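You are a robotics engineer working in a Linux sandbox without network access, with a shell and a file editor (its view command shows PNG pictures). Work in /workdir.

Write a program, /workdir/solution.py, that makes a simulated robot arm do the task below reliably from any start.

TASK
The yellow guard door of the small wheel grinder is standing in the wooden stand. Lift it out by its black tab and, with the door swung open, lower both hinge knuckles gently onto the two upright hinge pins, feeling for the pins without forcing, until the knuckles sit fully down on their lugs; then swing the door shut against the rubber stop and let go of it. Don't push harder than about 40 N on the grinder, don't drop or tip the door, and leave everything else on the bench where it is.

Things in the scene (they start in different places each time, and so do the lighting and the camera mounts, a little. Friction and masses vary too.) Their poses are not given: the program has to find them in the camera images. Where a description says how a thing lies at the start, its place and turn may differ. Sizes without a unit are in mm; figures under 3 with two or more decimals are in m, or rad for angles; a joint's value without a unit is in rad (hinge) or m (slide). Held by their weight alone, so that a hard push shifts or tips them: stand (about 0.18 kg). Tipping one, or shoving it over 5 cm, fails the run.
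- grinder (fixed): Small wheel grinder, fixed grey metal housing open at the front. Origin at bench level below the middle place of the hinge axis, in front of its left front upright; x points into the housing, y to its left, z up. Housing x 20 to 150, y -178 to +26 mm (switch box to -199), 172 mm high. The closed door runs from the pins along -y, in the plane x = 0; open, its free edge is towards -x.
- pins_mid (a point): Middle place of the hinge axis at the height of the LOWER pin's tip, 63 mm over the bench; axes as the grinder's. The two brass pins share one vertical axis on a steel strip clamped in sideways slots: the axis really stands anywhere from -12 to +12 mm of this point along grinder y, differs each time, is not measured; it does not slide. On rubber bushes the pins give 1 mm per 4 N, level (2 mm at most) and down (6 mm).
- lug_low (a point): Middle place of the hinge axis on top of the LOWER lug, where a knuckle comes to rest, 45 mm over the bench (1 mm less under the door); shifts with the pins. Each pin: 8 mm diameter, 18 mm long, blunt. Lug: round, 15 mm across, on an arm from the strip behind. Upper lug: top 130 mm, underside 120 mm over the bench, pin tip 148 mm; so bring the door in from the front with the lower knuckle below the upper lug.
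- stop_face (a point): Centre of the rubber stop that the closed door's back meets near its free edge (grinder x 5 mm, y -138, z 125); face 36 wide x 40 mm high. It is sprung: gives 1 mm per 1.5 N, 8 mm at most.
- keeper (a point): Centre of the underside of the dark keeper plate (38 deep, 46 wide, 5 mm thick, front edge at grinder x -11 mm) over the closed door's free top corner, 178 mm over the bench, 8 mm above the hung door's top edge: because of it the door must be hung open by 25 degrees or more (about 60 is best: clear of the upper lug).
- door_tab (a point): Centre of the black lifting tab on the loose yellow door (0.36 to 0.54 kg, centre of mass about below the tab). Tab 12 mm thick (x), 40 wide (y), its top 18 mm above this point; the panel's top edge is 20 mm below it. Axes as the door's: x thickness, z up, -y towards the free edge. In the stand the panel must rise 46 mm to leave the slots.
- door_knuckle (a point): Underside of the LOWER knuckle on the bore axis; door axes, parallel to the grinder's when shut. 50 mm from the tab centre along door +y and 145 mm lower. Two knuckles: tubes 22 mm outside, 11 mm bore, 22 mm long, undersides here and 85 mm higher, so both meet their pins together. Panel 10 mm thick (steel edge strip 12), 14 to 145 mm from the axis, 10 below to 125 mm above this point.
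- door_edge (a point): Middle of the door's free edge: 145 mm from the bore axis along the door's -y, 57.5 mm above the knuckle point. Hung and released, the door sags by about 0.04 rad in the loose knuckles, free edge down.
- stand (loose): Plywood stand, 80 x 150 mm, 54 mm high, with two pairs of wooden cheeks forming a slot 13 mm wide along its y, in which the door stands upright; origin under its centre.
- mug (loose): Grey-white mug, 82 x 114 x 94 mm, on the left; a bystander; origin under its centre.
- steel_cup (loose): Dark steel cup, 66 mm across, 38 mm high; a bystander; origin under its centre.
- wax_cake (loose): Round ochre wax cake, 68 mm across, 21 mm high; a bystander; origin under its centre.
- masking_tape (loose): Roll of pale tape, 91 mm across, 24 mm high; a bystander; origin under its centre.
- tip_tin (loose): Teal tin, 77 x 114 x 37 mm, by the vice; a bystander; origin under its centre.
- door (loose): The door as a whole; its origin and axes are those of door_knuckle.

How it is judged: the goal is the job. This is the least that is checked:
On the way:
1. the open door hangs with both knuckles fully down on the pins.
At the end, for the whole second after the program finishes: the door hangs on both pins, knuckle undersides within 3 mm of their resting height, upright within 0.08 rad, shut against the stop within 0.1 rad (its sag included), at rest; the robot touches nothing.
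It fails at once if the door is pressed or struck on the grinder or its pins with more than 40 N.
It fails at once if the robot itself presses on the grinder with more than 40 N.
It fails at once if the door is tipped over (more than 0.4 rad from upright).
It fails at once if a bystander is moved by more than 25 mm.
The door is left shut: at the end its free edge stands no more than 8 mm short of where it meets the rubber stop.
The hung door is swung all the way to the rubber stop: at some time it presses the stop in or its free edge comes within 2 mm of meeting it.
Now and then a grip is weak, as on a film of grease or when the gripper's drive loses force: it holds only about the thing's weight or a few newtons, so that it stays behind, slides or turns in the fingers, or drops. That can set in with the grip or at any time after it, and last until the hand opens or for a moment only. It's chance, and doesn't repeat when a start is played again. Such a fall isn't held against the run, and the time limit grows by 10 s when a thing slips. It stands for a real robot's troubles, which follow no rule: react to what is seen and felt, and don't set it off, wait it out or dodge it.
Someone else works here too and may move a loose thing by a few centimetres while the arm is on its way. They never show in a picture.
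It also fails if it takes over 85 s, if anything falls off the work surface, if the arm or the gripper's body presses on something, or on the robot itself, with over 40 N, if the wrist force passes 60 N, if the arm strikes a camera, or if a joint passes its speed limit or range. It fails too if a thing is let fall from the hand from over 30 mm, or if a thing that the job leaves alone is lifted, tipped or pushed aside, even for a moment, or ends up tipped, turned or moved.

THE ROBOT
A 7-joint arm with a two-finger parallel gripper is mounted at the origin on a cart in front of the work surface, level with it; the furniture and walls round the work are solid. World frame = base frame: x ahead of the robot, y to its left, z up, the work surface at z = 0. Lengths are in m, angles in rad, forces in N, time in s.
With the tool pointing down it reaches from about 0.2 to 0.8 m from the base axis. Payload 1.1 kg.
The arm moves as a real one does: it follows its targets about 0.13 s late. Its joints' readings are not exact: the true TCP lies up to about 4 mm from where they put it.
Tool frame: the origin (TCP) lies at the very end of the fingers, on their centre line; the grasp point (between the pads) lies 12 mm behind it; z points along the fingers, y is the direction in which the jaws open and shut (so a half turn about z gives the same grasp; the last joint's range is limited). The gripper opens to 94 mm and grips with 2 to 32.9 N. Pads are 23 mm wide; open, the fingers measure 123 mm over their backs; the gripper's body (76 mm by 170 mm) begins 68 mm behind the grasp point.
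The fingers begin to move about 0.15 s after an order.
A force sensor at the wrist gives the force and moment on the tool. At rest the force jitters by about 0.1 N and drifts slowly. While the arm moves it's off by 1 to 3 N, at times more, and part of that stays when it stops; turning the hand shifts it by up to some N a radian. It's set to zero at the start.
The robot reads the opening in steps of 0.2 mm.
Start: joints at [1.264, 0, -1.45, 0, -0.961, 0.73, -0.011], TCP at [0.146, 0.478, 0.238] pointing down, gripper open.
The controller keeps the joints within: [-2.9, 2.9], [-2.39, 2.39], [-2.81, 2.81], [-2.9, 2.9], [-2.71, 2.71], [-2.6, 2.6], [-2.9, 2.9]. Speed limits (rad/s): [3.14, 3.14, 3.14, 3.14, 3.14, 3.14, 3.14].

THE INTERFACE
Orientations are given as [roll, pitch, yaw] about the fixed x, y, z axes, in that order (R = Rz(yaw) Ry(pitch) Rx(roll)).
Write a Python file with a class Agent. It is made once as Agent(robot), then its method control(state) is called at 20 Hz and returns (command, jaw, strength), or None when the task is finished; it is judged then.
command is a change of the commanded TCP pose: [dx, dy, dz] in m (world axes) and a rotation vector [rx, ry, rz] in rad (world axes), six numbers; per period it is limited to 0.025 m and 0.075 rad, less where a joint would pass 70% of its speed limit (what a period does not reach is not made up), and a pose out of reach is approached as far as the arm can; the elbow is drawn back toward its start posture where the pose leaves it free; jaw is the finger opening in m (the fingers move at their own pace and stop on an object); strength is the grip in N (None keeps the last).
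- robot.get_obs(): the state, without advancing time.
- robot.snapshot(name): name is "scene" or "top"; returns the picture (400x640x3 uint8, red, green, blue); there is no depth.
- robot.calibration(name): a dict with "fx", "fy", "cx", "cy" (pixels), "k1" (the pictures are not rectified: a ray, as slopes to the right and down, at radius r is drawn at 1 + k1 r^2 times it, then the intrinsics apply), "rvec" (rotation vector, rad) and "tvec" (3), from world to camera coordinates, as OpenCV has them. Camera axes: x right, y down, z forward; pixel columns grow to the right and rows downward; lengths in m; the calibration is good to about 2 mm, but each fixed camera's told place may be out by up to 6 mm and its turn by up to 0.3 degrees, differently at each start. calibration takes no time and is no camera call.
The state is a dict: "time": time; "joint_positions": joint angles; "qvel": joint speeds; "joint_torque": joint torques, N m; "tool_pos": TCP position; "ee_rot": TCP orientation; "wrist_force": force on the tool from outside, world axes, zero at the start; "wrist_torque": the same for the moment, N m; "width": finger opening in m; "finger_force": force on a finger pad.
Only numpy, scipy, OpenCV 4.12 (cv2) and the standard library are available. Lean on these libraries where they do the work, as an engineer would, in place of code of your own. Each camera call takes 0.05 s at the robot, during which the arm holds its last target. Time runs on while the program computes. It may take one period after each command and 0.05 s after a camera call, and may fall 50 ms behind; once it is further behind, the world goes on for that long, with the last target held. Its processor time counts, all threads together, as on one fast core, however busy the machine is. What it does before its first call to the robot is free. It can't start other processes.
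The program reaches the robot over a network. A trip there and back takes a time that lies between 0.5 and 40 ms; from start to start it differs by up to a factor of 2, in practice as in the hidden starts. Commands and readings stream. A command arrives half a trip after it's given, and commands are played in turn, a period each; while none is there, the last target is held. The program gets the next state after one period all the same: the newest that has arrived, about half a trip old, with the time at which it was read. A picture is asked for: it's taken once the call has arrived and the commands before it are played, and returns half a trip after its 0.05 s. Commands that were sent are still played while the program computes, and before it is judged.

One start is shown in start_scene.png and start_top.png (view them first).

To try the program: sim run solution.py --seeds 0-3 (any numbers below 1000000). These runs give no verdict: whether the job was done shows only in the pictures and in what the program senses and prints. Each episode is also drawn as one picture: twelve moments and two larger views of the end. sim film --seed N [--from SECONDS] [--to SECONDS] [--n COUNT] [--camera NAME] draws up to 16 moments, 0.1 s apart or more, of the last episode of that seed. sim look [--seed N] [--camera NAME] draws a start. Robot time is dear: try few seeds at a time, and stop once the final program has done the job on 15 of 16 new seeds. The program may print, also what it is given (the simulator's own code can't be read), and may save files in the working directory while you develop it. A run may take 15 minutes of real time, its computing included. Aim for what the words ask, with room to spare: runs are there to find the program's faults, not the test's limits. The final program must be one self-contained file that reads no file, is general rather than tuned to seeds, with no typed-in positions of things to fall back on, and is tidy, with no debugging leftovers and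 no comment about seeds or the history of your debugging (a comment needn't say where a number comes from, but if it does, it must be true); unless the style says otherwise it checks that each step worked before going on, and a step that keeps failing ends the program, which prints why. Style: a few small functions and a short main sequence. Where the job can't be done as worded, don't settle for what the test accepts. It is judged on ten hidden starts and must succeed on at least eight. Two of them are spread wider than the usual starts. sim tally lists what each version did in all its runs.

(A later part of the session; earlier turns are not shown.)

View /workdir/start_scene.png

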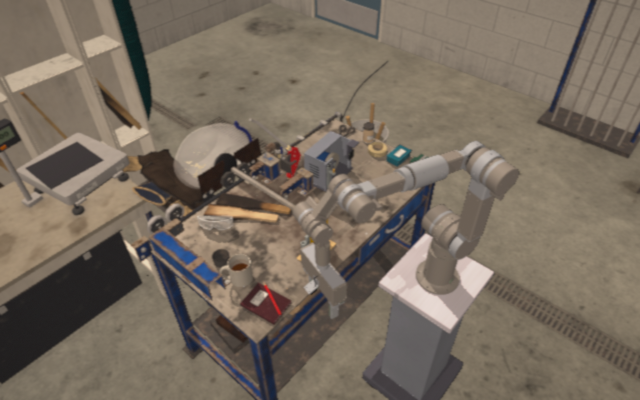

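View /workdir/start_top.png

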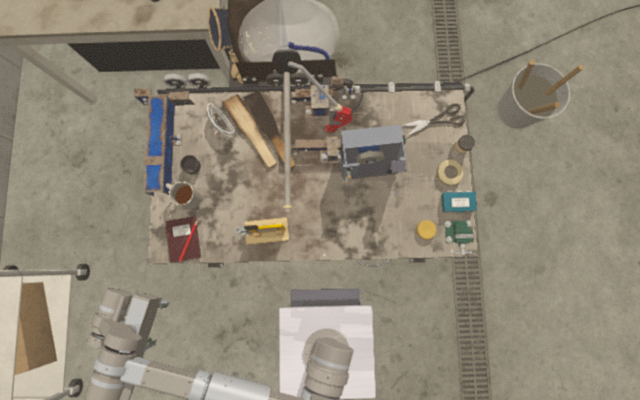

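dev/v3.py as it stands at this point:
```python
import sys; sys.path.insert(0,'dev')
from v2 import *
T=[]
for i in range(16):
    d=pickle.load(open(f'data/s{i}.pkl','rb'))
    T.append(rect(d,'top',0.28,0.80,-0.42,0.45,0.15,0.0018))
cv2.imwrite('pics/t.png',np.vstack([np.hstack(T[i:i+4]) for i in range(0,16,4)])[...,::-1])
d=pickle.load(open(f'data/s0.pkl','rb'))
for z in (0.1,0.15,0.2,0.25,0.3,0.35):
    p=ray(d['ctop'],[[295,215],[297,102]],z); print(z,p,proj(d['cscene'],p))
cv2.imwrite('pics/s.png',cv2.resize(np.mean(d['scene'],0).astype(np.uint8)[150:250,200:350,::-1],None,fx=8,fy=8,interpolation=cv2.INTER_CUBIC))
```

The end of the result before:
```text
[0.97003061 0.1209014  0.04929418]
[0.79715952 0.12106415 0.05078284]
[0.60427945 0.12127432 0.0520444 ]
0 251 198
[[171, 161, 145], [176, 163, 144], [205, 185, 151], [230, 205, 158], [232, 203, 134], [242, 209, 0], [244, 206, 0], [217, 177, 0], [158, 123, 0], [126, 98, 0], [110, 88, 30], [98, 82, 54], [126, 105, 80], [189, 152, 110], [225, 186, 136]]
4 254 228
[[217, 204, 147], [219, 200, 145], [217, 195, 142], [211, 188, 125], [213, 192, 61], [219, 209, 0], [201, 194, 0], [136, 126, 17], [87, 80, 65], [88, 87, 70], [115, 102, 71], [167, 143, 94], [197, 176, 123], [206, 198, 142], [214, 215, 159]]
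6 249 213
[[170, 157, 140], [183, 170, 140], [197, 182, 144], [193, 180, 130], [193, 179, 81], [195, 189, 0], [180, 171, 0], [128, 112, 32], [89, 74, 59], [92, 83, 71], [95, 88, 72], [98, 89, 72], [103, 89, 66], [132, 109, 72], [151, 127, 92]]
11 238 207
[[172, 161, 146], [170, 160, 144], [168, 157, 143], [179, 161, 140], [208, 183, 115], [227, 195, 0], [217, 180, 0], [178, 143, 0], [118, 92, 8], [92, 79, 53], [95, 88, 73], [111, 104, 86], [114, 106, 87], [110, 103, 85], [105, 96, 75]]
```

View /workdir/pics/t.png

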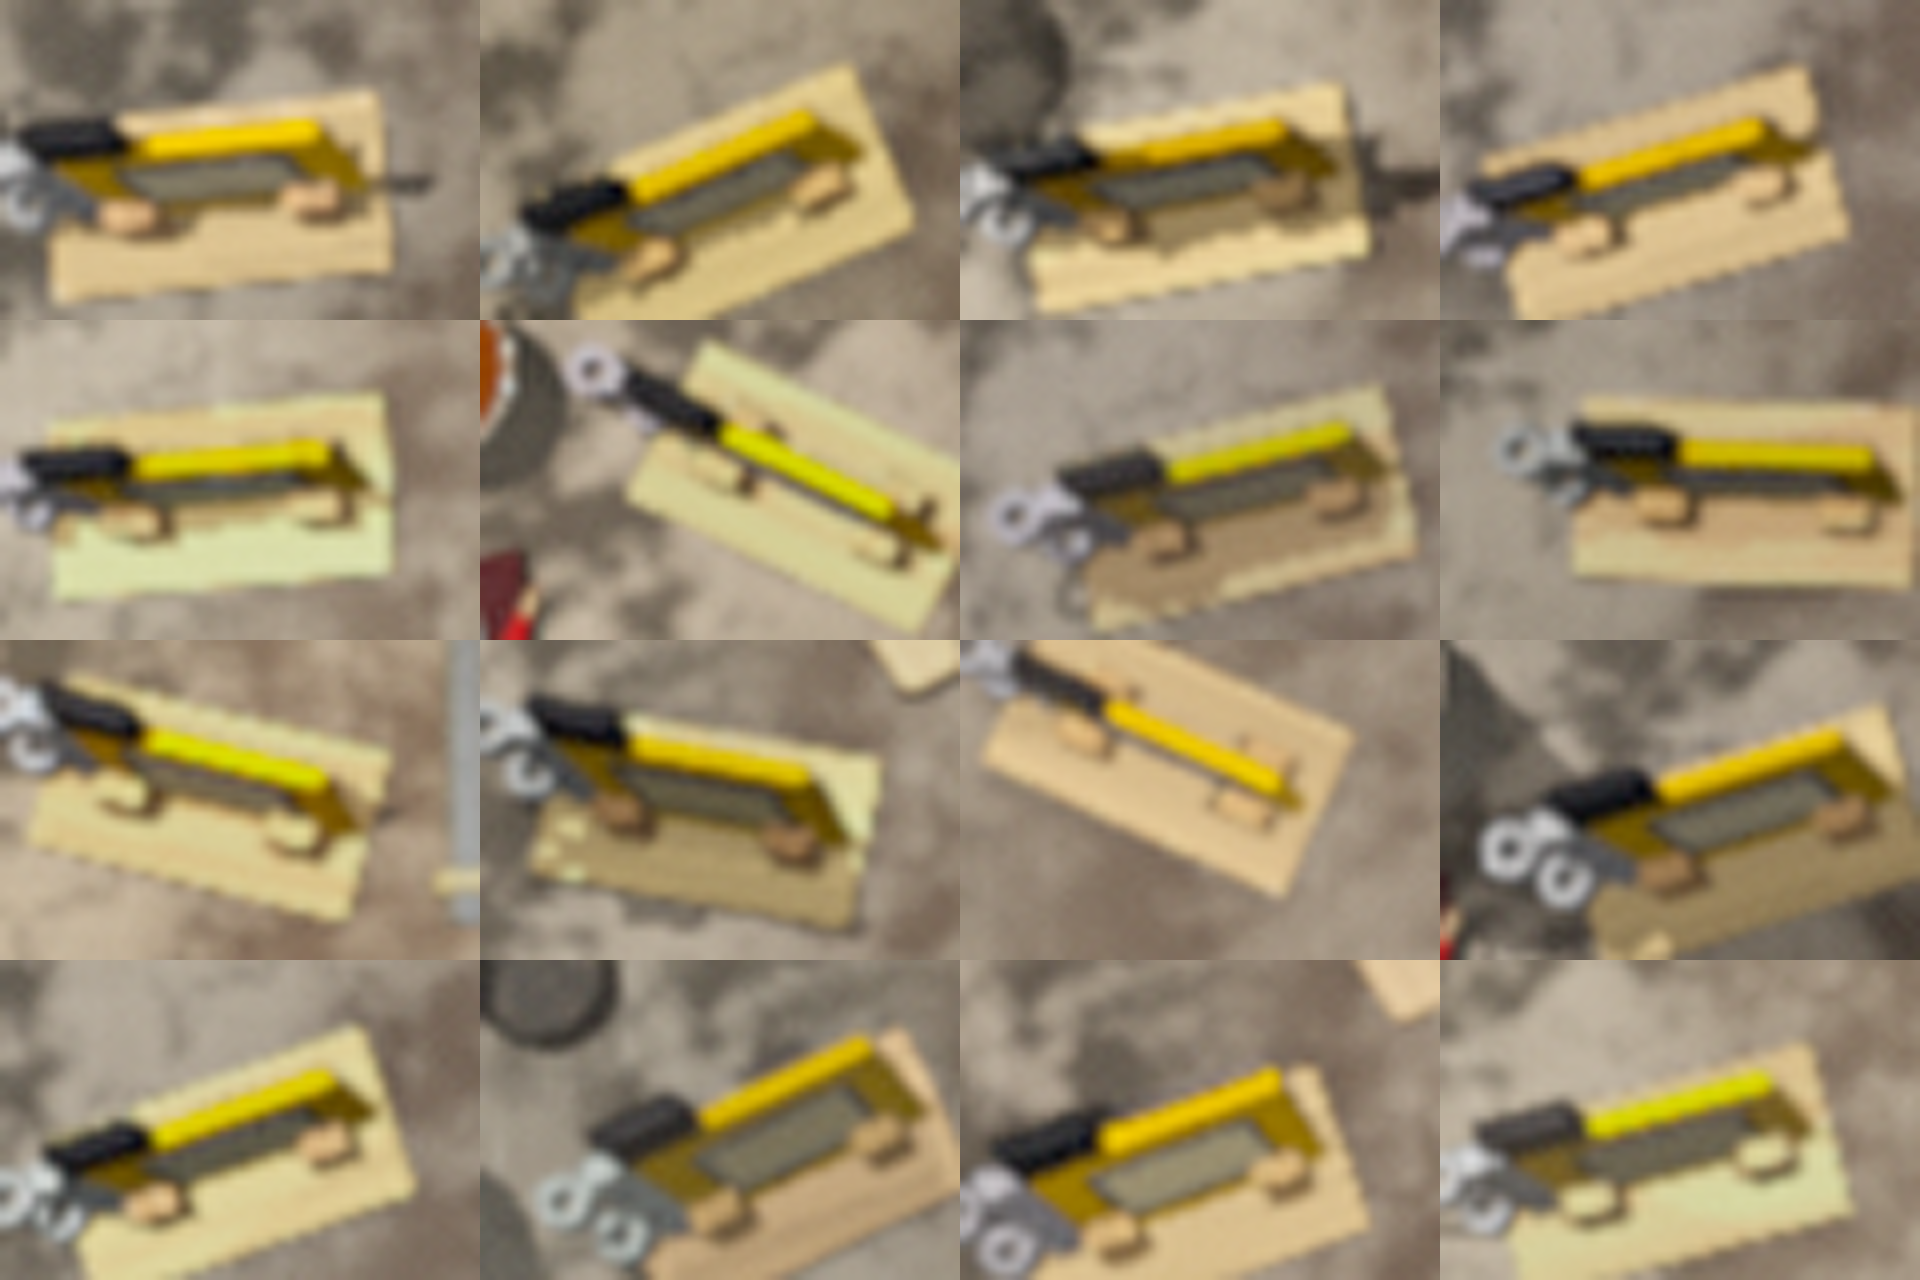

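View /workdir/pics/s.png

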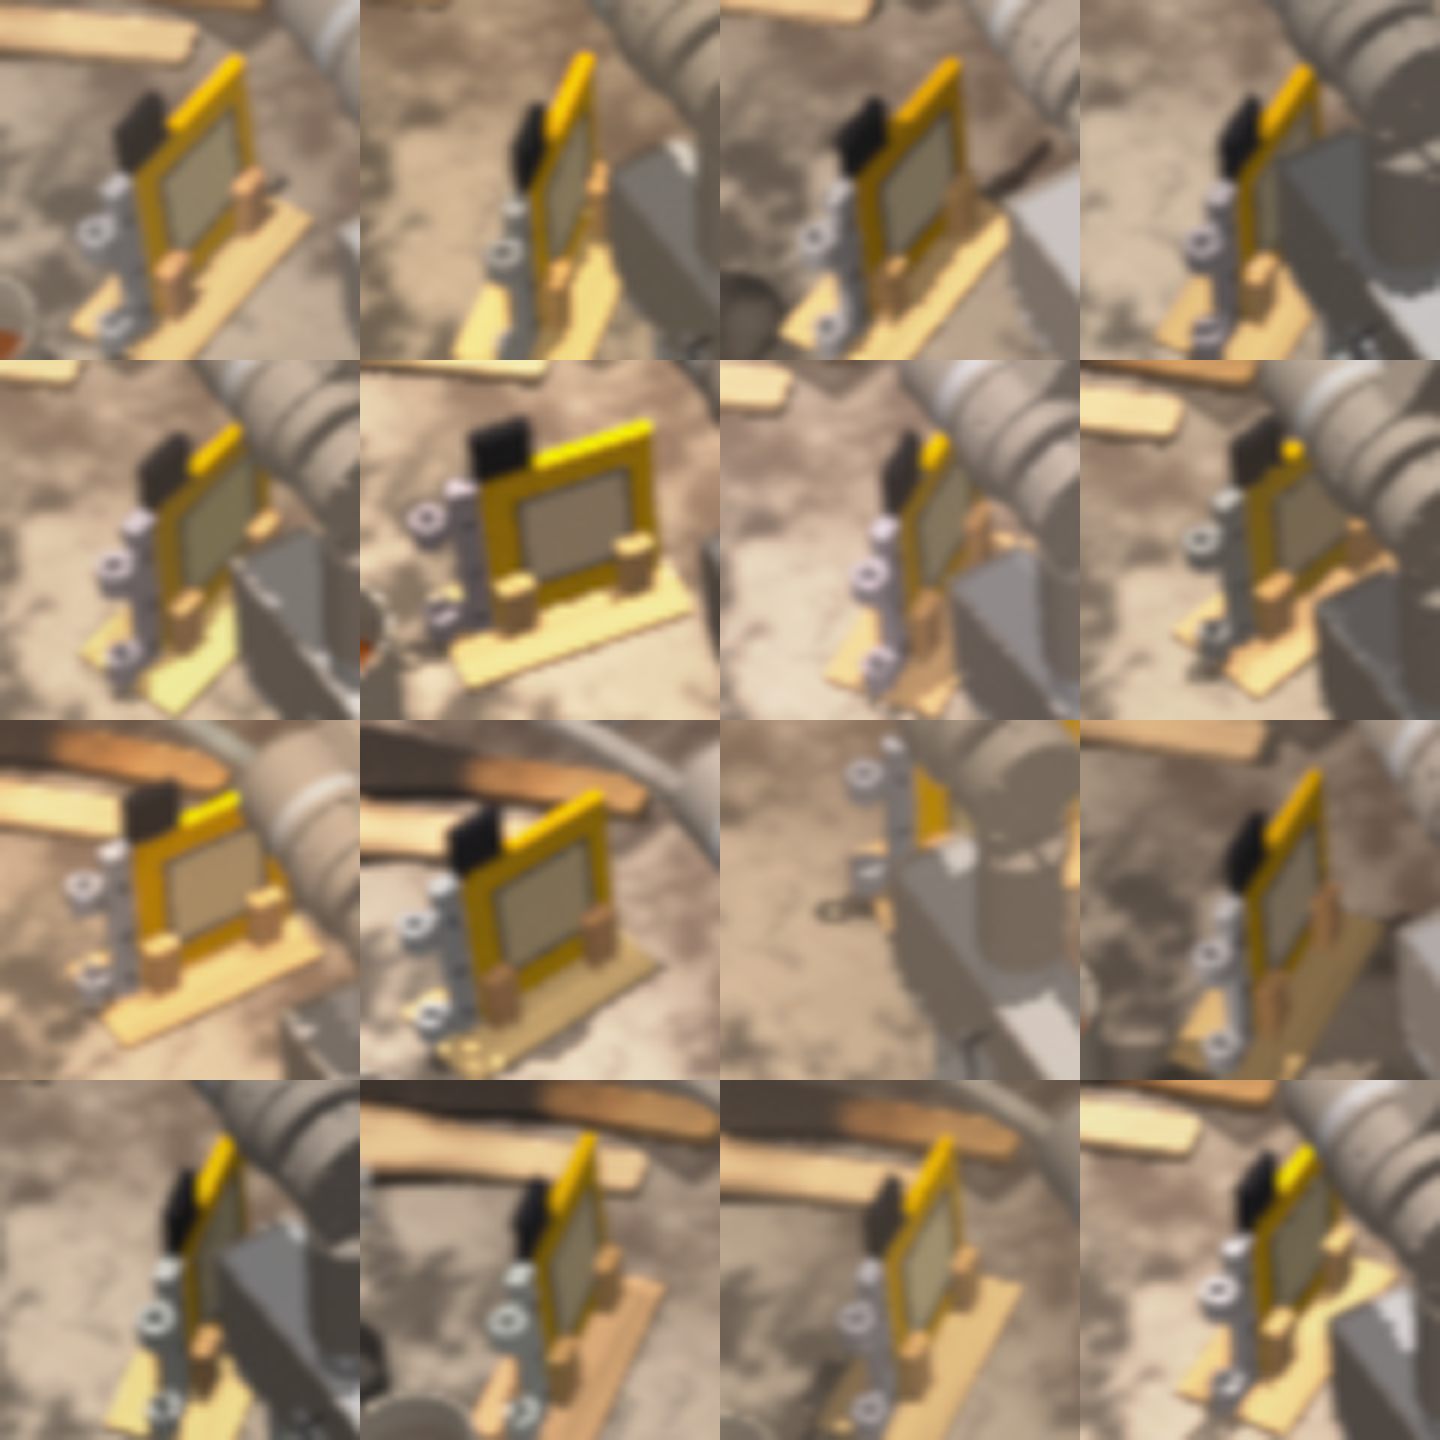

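```bash
cd /workdir; cat > dev/per.py <<'E'
import cv2
import numpy as np
from scipy.ndimage import map_coordinates
from scipy.optimize import least_squares, minimize
from scipy.spatial.transform import Rotation

cv2.setNumThreads(1)
MM = 1e-3
UP = np.array([0.0, 0.0, 1.0])

class Failure(Exception):
    pass

def rot_z(angle):
    c, s = np.cos(angle), np.sin(angle)
    return np.array([[c, -s, 0], [s, c, 0], [0, 0, 1]])

def box(xs, ys, zs):
    return np.array([[x, y, z] for x in xs for y in ys for z in zs]) * MM

TAB = np.array([0, -50, 145]) * MM
PANEL = box((-5, 5), (-145, -28), (-10, 125))
STRIP = box((-6, 6), (-28, -14), (-10, 125))
TAB_BOX = box((-6, 6), (-70, -30), (125, 163))
WINDOW = box((5,), (-130, -44), (25, 107))
STAND_Z = 18 * MM

class View:
    def __init__(self, image, cal):
        self.image = image
        self.cal = cal
        self.rot = cv2.Rodrigues(np.asarray(cal["rvec"], float))[0]
        self.eye = -self.rot.T @ cal["tvec"]

    def project(self, points):
        c = self.cal
        p = (points - self.eye) @ self.rot.T
        slope = p[..., :2] / p[..., 2:]
        slope *= 1 + c["k1"] * (slope ** 2).sum(-1, keepdims=True)
        return slope * [c["fx"], c["fy"]] + [c["cx"], c["cy"]]

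    def sample(self, channel, points):
        uv = self.project(points)
        return map_coordinates(channel, [uv[..., 1], uv[..., 0]], order=1, mode="nearest")

    def plan(self, z, step):
        grid = np.stack(np.meshgrid(np.arange(0.25, 0.85, step), np.arange(-0.5, 0.5, step), [z], indexing="ij"), -1)[:, :, 0]
        uv = self.project(grid).astype(np.float32)
        return cv2.remap(self.image, uv, None, cv2.INTER_LINEAR), grid

def yellowness(image):
    r, g, b = np.moveaxis(image, -1, 0)
    return np.clip(((g - b) / (g + 10) - 0.4) / 0.3, 0, 1) * np.clip((g / (r + 1) - 0.55) / 0.1, 0, 1)

def best_match(channels, template, step, yaws):
    """template(x,y) -> channels"""
    best = (-np.inf,)
    for yaw in yaws:
        t, n = template(yaw)
        score = cv2.matchTemplate(channels, t, cv2.TM_CCOEFF_NORMED)
        
def find_grinder(top):
    step = 4 * MM
    image, grid = top.plan(0.172, step)
    cool = (image[..., 2] - image[..., 0]) / (image[..., 2] + image[..., 0] + 1)
    cool = np.clip((cool - np.median(cool)) / 0.07, 0, 1)
    light = np.clip(image.mean(-1) / np.median(image) , 0.5, 1.0) * 4 - 3
    maps = np.dstack([cool, cool * light]).astype(np.float32)
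    half = 34
    cells = np.stack(np.meshgrid(*[np.arange(-half, half + 1) * step] * 2, [0], indexing="ij"), -1)[:, :, 0]
    centre = np.array([85, -76, 0]) * MM
    best = (-1,)
    for yaw in np.arange(-0.8, 0.81, 0.08):
        x, y, _ = np.moveaxis(cells @ rot_z(yaw) + centre, -1, 0) / MM
        body = (abs(y + 76) < 102) & (x > 0) & (x < 150)
        t = np.dstack([body, body * np.where(x > 90, 1, -0.7)]).astype(np.float32)
        _, score, _, (j, i) = cv2.minMaxLoc(cv2.matchTemplate(maps, t, cv2.TM_CCOEFF_NORMED))
        if score > best[0]:
            best = score, *(grid[i + half, j + half] - rot_z(yaw) @ centre)[:2], yaw
    score, *pose = best
    # roof edges
    def edges(front):
        corners = np.array([[front, 26, 172], [150, 26, 172], [150, -178, 172], [front, -178, 172], [front, 26, 172]]) * MM
        pts, nrm = [], []
        for a, b in zip(corners, corners[1:]):
            n = int(np.linalg.norm(b - a) / (3 * MM))
            pts.append(np.linspace(a, b, n)[2:-2]); nrm.append(np.tile(np.cross(b - a, UP) / np.linalg.norm(b - a), (n - 4, 1)))
        return np.vstack(pts), np.vstack(nrm)
    roof = np.median([top.sample(top.image[..., k], box((110, 120, 130), range(-150, 0, 10), (172,)) @ rot_z(pose[2]).T + [*pose[:2], 0]) for k in range(3)], axis=1)
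    diff = top.image - roof
    diff = diff.mean(-1, keepdims=True) * 0.3 + (diff - diff.mean(-1, keepdims=True)) * 3
    unlike = np.linalg.norm(diff, axis=-1)
    pts, nrm = edges(FRONT)
    def cost(p, d):
        R = rot_z(p[2] / 100); o = [p[0] * MM, p[1] * MM, 0]
        return np.mean(top.sample(unlike, (pts + nrm * d) @ R.T + o) - top.sample(unlike, (pts - nrm * d) @ R.T + o))
    p = np.array(pose) * [1000, 1000, 100]
    for d in (5 * MM, 2 * MM):
        r = minimize(cost, p, args=(d,), method="Nelder-Mead", options=dict(initial_simplex=p + np.vstack([np.zeros(3), np.eye(3) * d / MM]), xatol=0.05, fatol=0.01)); p = r.x
    origin, yaw = np.array([p[0], p[1], 0]) * MM, p[2] / 100
    # pins
    brass = top.image[..., 0] - top.image[..., 2]
    offs = np.stack(np.meshgrid(np.arange(-3, 3.1, .5), np.arange(-15, 15.1, .5), [146], indexing='ij'), -1).reshape(-1, 3) * MM
    spots = origin + offs @ rot_z(yaw).T
    s = top.sample(cv2.GaussianBlur(brass, (0, 0), 0.7), spots)
    k = s.argmax()
    return origin, yaw, spots[k], (score, r.fun, offs[k] / MM, s[k])
FRONT = 90

def door_picture(view, origin, rot, corner, size):
    canvas = np.zeros((size * 4, size * 4), np.uint8)
    side = rot.T @ (view.eye - origin)
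    parts = [(PANEL, 255), (WINDOW * [np.sign(side[0]), 1, 1], 0), (TAB_BOX, 0)]
    if side[1] > 0:
        parts.append((STRIP, 0))
    for corners, value in parts:
        uv = (view.project(corners @ rot.T + origin) - corner + 0.5) * 4 - 0.5
        cv2.fillConvexPoly(canvas, cv2.convexHull(np.round(uv * 16).astype(np.int32)), value, cv2.LINE_AA, 4)
    return cv2.GaussianBlur(cv2.resize(canvas, (size, size), interpolation=cv2.INTER_AREA).astype(np.float32) / 255, (0, 0), 0.6)
E
cat > dev/t1.py <<'E'
import sys,time; sys.path.insert(0,'dev')
from per import *
import per,pickle
T=[]
for i in range(16):
    d=pickle.load(open(f'data/s{i}.pkl','rb'))
    top=View(np.mean(d['top'],0).astype(np.float32),d['ctop'])
    t=time.time(); o,yaw,pin,info=find_grinder(top); print(i,o.round(4),round(yaw,3),info,round(time.time()-t,2))
    X,Y=np.meshgrid(np.arange(170,-40,-.5),np.arange(45,-195,-.5),indexing='ij')
    P=np.dstack([X,Y,X*0+172])*MM@rot_z(yaw).T+o
    im=cv2.remap(top.image,top.project(P).astype(np.float32),None,cv2.INTER_CUBIC).clip(0,255).astype(np.uint8)
    cv2.rectangle(im,(38,40),(446,160),(255,0,0),1)
    q=pin+(top.eye-pin)*(0.172-pin[2])/(top.eye[2]-pin[2]); q=rot_z(yaw).T@(q-o)/MM
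    cv2.circle(im,(int((45-q[1])*2),int((170-q[0])*2)),9,(255,0,0),1)
    T.append(im)
cv2.imwrite('pics/t.png',np.vstack([np.hstack(T[i:i+4]) for i in range(0,16,4)])[...,::-1])
E
python3 dev/t1.py
```

View /workdir/pics/t.png

```text
0 [ 0.5541 -0.1229  0.    ] -0.195 (0.7428040504455566, np.float64(-36.77765655517578), array([  3.,   9., 146.]), np.float32(76.128716)) 0.35
1 [ 0.5387 -0.0429  0.    ] 0.182 (0.7797192335128784, np.float64(-35.739723205566406), array([  3.,  -2., 146.]), np.float32(72.60714)) 0.33
2 [ 0.5302 -0.1178  0.    ] -0.164 (0.8022121787071228, np.float64(-34.611610412597656), array([  2.,   5., 146.]), np.float32(91.66467)) 0.32
3 [ 0.5134 -0.1328  0.    ] 0.039 (0.7739021182060242, np.float64(-32.0661735534668), array([  2.,  -6., 146.]), np.float32(59.801388)) 0.26
4 [ 0.564  -0.0967  0.    ] -0.17 (0.7556560039520264, np.float64(-40.329864501953125), array([  3. ,   8.5, 146. ]), np.float32(62.160217)) 0.29
5 [ 0.5604 -0.0658  0.    ] -0.091 (0.7556554675102234, np.float64(-35.568546295166016), array([  3.,  -5., 146.]), np.float32(52.87757)) 0.26
6 [ 0.5463 -0.1184  0.    ] -0.046 (0.7606198787689209, np.float64(-31.843372344970703), array([  2.,  15., 146.]), np.float32(49.65603)) 0.25
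7 [ 0.5524 -0.0558  0.    ] -0.11 (0.7783549427986145, np.float64(-32.190643310546875), array([  3.,   1., 146.]), np.float32(67.83548)) 0.26
8 [ 0.5286 -0.0512  0.    ] 0.126 (0.7630386352539062, np.float64(-32.0916748046875), array([  3.,  14., 146.]), np.float32(53.747536)) 0.27
9 [ 0.5749 -0.1199  0.    ] 0.109 (0.7712126970291138, np.float64(-36.42760467529297), array([  2.,   9., 146.]), np.float32(64.72838)) 0.35
10 [ 0.5728 -0.126   0.    ] -0.143 (0.7458192110061646, np.float64(-32.8710823059082), array([  1.5,   0.5, 146. ]), np.float32(77.75072)) 0.34
11 [ 0.5075 -0.0972  0.    ] -0.186 (0.8099913001060486, np.float64(-38.20726776123047), array([  3.,  -7., 146.]), np.float32(79.498116)) 0.3
12 [ 0.5233 -0.0479  0.    ] -0.133 (0.7493284344673157, np.float64(-35.547035217285156), array([  2.5,   2. , 146. ]), np.float32(54.213604)) 0.25
13 [ 0.5716 -0.0609  0.    ] -0.095 (0.7576407790184021, np.float64(-30.93777847290039), array([  3.,  -5., 146.]), np.float32(66.31379)) 0.28
14 [ 0.5156 -0.0483  0.    ] -0.183 (0.8038684129714966, np.float64(-41.23226547241211), array([  2.,  12., 146.]), np.float32(83.94653)) 0.28
15 [ 0.5541 -0.0631  0.    ] -0.184 (0.7496575713157654, np.float64(-35.445091247558594), array([  2. ,   8.5, 146. ]), np.float32(61.099636)) 0.32
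```

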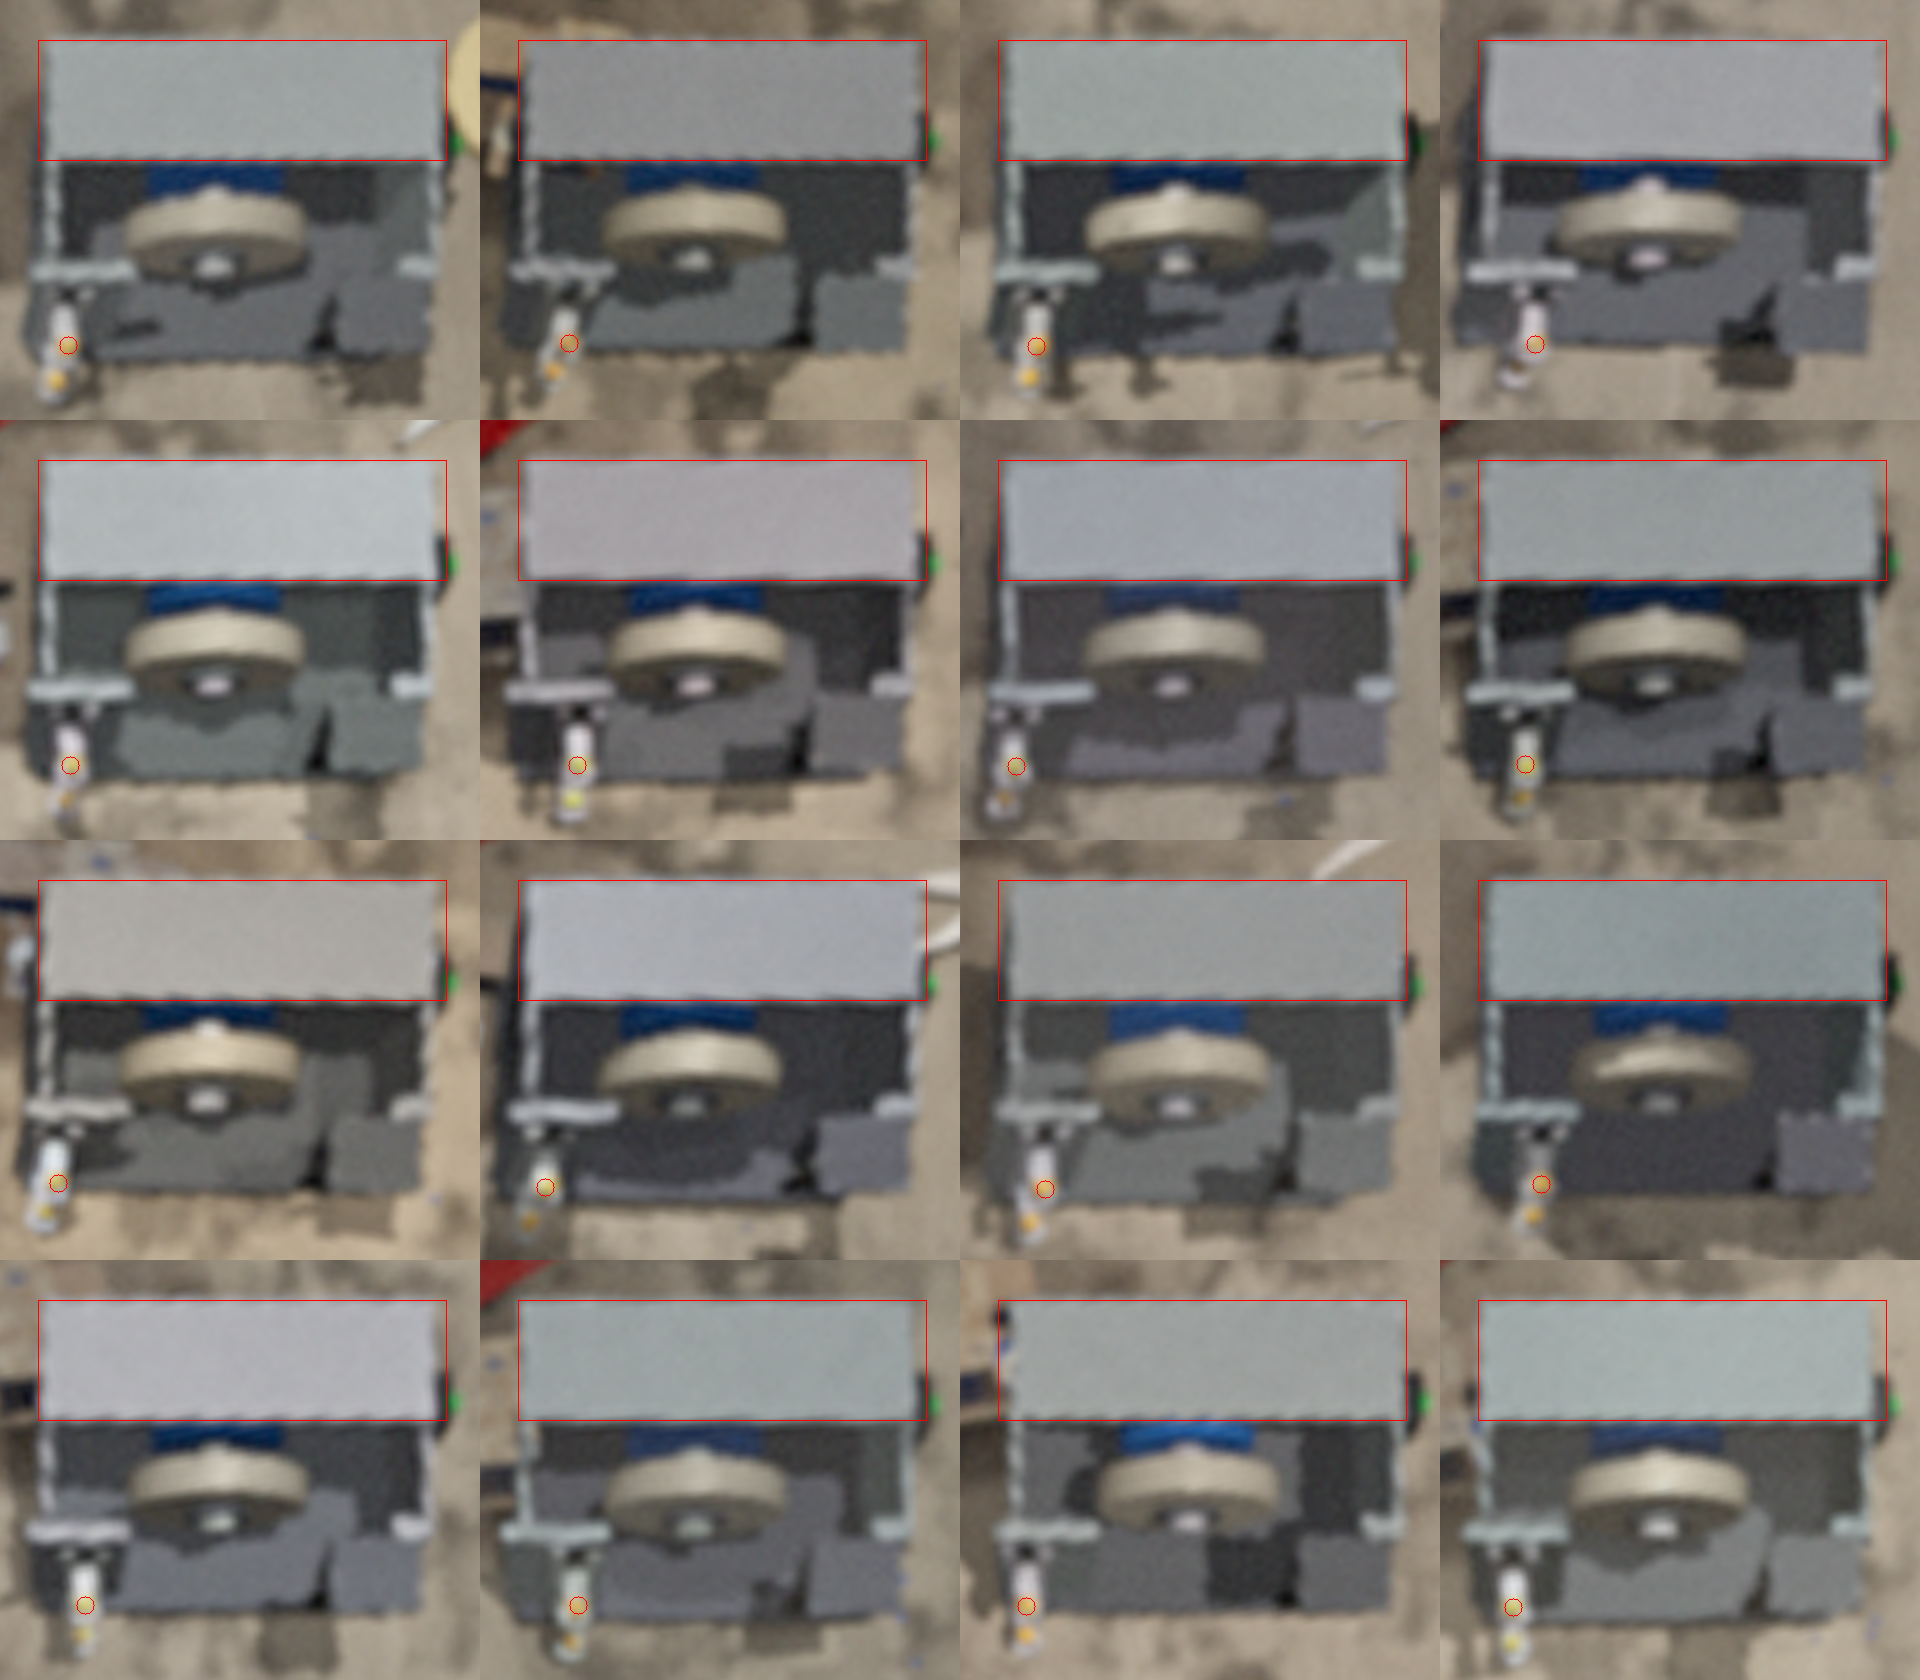

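```bash
cd /workdir; sed -i 's/\[front, 26, 172\]/[front, 18, 172]/g; s/\[150, 26, 172\]/[150, 18, 172]/; s/^FRONT = 90/FRONT = 88/; s/np.arange(-3, 3.1, .5)/np.arange(-4, 4.1, .5)/' dev/per.py
cat >> dev/per.py <<'E'

SIZE = 64
def door_rot(yaw, pitch=0.0):
    return Rotation.from_euler("xyz", [pitch, 0, yaw]).as_matrix()

def fit_door(views, pose_of, start, reach):
    """pose_of(p)->origin, rot"""
    origin, rot = pose_of(start)
    crops = []
    for view in views:
        corner = np.round(view.project(origin + rot @ [0, -0.085, 0.06])).astype(int) - SIZE // 2
        crops.append((view, corner, yellowness(cv2.getRectSubPix(view.image, (SIZE, SIZE), tuple(corner + (SIZE - 1) / 2)))))
    def misfit(p, blur):
        return np.concatenate([cv2.GaussianBlur(door_picture(v, *pose_of(p), c, SIZE) - seen, (0, 0), blur).ravel() for v, c, seen in crops])
    p = np.array(start, float)
    for blur in reach:
        def jac(p, blur):
            return np.array([misfit(p + d, blur) - misfit(p - d, blur) for d in np.eye(len(p))]).T / 2
        p = least_squares(misfit, p, jac, args=(blur,), method='lm', xtol=1e-4, ftol=1e-3, max_nfev=12).x
    pics=[(door_picture(v, *pose_of(p), c, SIZE), seen) for v,c,seen in crops]
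    return p, pics

def find_door(top):
    step = 2 * MM
    image, grid = top.plan(STAND_Z + 0.125, step)
    edge = yellowness(image) * (image[..., 1] - image[..., 2])
    n, labels, stats, _ = cv2.connectedComponentsWithStats((edge > 0.75 * edge.max()).astype(np.uint8))
    pts = grid[labels == 1 + stats[1:, cv2.CC_STAT_AREA].argmax()]
    mid = pts.mean(0)
    along = np.linalg.svd(pts - mid, full_matrices=False)[2][0]
    dark = [top.sample(top.image[..., 0], mid + s * along * np.arange(45, 70, 5)[:, None] * MM + 0.03 * UP).mean() for s in (1, -1)]
    along *= 1 if dark[0] < dark[1] else -1
    tab = mid + along * 0.0575
    yaw = np.arctan2(-along[0], along[1])
    def pose_of(p):
        rot = rot_z(p[2] / 100)
        return np.array([p[0] * MM, p[1] * MM, STAND_Z + TAB[2]]) - rot @ TAB, rot
    p0 = np.array([tab[0] / MM, tab[1] / MM, yaw * 100])
    p, pics = fit_door([top], pose_of, p0, (1.5, 0.3))
    return p0, p, pics, pose_of
E
cat > dev/t2.py <<'E'
import sys,time; sys.path.insert(0,'dev')
from per import *
import per,pickle
T=[];S=[]
for i in range(16):
    d=pickle.load(open(f'data/s{i}.pkl','rb'))
    top=View(np.mean(d['top'],0).astype(np.float32),d['ctop']); sc=View(np.mean(d['scene'],0).astype(np.float32),d['cscene'])
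    t=time.time(); p0,p,pics,po=find_door(top); t=time.time()-t
    p2,pics2=fit_door([sc],po,p,(2,0.3))
    print(i,p0.round(1),(p-p0).round(1),(p2-p).round(1),round(t,2))
    T.append(np.hstack([cv2.resize((np.dstack([a,b,b])*255).astype(np.uint8),None,fx=3.5,fy=3.5,interpolation=cv2.INTER_NEAREST) for a,b in pics+pics2]))
    o,R=po(p2)
    Z,Y=np.meshgrid(np.arange(175,-25,-.5),np.arange(20,-160,-.5),indexing='ij')
    P=np.dstack([Z*0-5,Y,Z])*MM@R.T+o
    im=cv2.remap(sc.image,sc.project(P).astype(np.float32),None,cv2.INTER_CUBIC).clip(0,255).astype(np.uint8)
    f=lambda y,z:(int((20-y)*2),int((175-z)*2))
    cv2.rectangle(im,f(-28,125),f(-145,-10),(255,0,0),1);cv2.rectangle(im,f(-44,107),f(-130,25),(255,0,0),1)
    S.append(im)
cv2.imwrite('pics/t.png',np.vstack([np.hstack(T[i:i+4]) for i in range(0,16,4)])[...,::-1])
cv2.imwrite('pics/s.png',np.hstack([S[i] for i in (0,2,5,9)])[...,::-1])
E
python3 dev/t2.py;  python3 dev/t1.py
```

```bash
cd /workdir; python3 dev/t2.py >/dev/null
```

View /workdir/pics/t.png

View /workdir/pics/s.png

```text
0 [519.9 342.6  10.6] [ 5.8  2.5 -9.2] [-29.    5.9  23.9] 0.05
1 [412.5 347.   39.2] [ 4.7  1.  -8.3] [-3.   1.4 14.7] 0.05
2 [476.5 346.6  15.5] [ 4.2  7.4 -9.2] [-20.8  12.8  20. ] 0.04
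3 [398.6 326.4  27.3] [ 4.3  1.6 -7.3] [-42.5  20.7  54.5] 0.05
4 [440.6 301.8   4.9] [ 3.9  3.5 -5.8] [-51.7  20.1  73.2] 0.04
5 [513.4 346.3 -46.7] [2.4 5.2 0. ] [-4.9  0.  19.9] 0.03
6 [443.2 280.8  26.1] [ 1.5  1.4 -2.3] [-38.6  22.   51.4] 0.03
7 [486.3 263.9  -5.8] [ 3.8 -0.3 -6.2] [-75.4  39.1  90.1] 0.03
8 [547.8 264.6 -26.5] [ 5.8 -0.8 -8.9] [-14.5  20.6  58.7] 0.03
9 [598.8 310.  -17.8] [ 5.2 -0.8 -9.1] [-21.6   7.   23.7] 0.03
10 [444.  215.3 -45.3] [ 3.4  5.8 -0.9] [-60.8  -5.3 119.1] 0.03
11 [474.9 344.4  33.2] [  6.2   0.5 -11.5] [-21.3  15.4  30.1] 0.03
12 [404.9 322.2  37. ] [ 5.3  2.4 -9.6] [-39.9   7.7  44.9] 0.03
13 [570.2 347.   43.1] [  7.2   1.1 -10.7] [-54.7  10.2  51. ] 0.03
14 [548.9 318.7  37.1] [ 6.5  0.7 -9.8] [-39.4  -1.3  54.9] 0.03
15 [478. 287.  26.] [ 4.3  1.8 -6.2] [-60.   25.6  57.1] 0.03
0 [ 0.5559 -0.1209  0.    ] -0.198 (0.7428040504455566, np.float64(-39.53984069824219), array([  2.,   7., 146.]), np.float32(77.060356)) 0.23
1 [ 0.539  -0.0391  0.    ] 0.184 (0.7797192335128784, np.float64(-39.77289962768555), array([  3.,  -6., 146.]), np.float32(72.72854)) 0.22
2 [ 0.5315 -0.1161  0.    ] -0.164 (0.8022121787071228, np.float64(-37.7410888671875), array([  1.,   3., 146.]), np.float32(92.61035)) 0.24
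3 [ 0.5146 -0.129   0.    ] 0.038 (0.7739021182060242, np.float64(-35.597782135009766), array([  0.5,  -9.5, 146. ]), np.float32(60.738155)) 0.22
4 [ 0.5664 -0.091   0.    ] -0.172 (0.7556560039520264, np.float64(-47.3217658996582), array([  2. ,   2.5, 146. ]), np.float32(61.9146)) 0.27
5 [ 0.5618 -0.0609  0.    ] -0.088 (0.7556554675102234, np.float64(-41.39055633544922), array([  4., -10., 146.]), np.float32(55.128384)) 0.31
6 [ 0.5476 -0.114   0.    ] -0.047 (0.7606198787689209, np.float64(-35.042537689208984), array([  1.,  12., 146.]), np.float32(53.597305)) 0.26
7 [ 0.5539 -0.0503  0.    ] -0.108 (0.7783549427986145, np.float64(-36.72306823730469), array([  2.,  -5., 146.]), np.float32(66.160576)) 0.3
8 [ 0.5296 -0.0446  0.    ] 0.12 (0.7630386352539062, np.float64(-36.546939849853516), array([  2. ,   8.5, 146. ]), np.float32(60.4379)) 0.3
9 [ 0.5757 -0.1162  0.    ] 0.11 (0.7712126970291138, np.float64(-41.31726837158203), array([  1.,   5., 146.]), np.float32(63.973392)) 0.31
10 [ 0.5745 -0.1236  0.    ] -0.146 (0.7458192110061646, np.float64(-36.63100814819336), array([  0.,  -2., 146.]), np.float32(78.19797)) 0.32
11 [ 0.5095 -0.094   0.    ] -0.189 (0.8099913001060486, np.float64(-41.16282272338867), array([  2.5, -10.5, 146. ]), np.float32(83.23436)) 0.31
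12 [ 0.5252 -0.0419  0.    ] -0.131 (0.7493284344673157, np.float64(-40.68996810913086), array([  1.,  -4., 146.]), np.float32(54.6028)) 0.24
13 [ 0.5734 -0.0541  0.    ] -0.096 (0.7576407790184021, np.float64(-35.51699447631836), array([  2.5, -12. , 146. ]), np.float32(66.65664)) 0.26
14 [ 0.5174 -0.047   0.    ] -0.185 (0.8038684129714966, np.float64(-46.16752624511719), array([  0.5,  10.5, 146. ]), np.float32(83.836365)) 0.27
15 [ 0.5565 -0.0559  0.    ] -0.185 (0.7496575713157654, np.float64(-40.714603424072266), array([  1.,   1., 146.]), np.float32(60.534214)) 0.24
```

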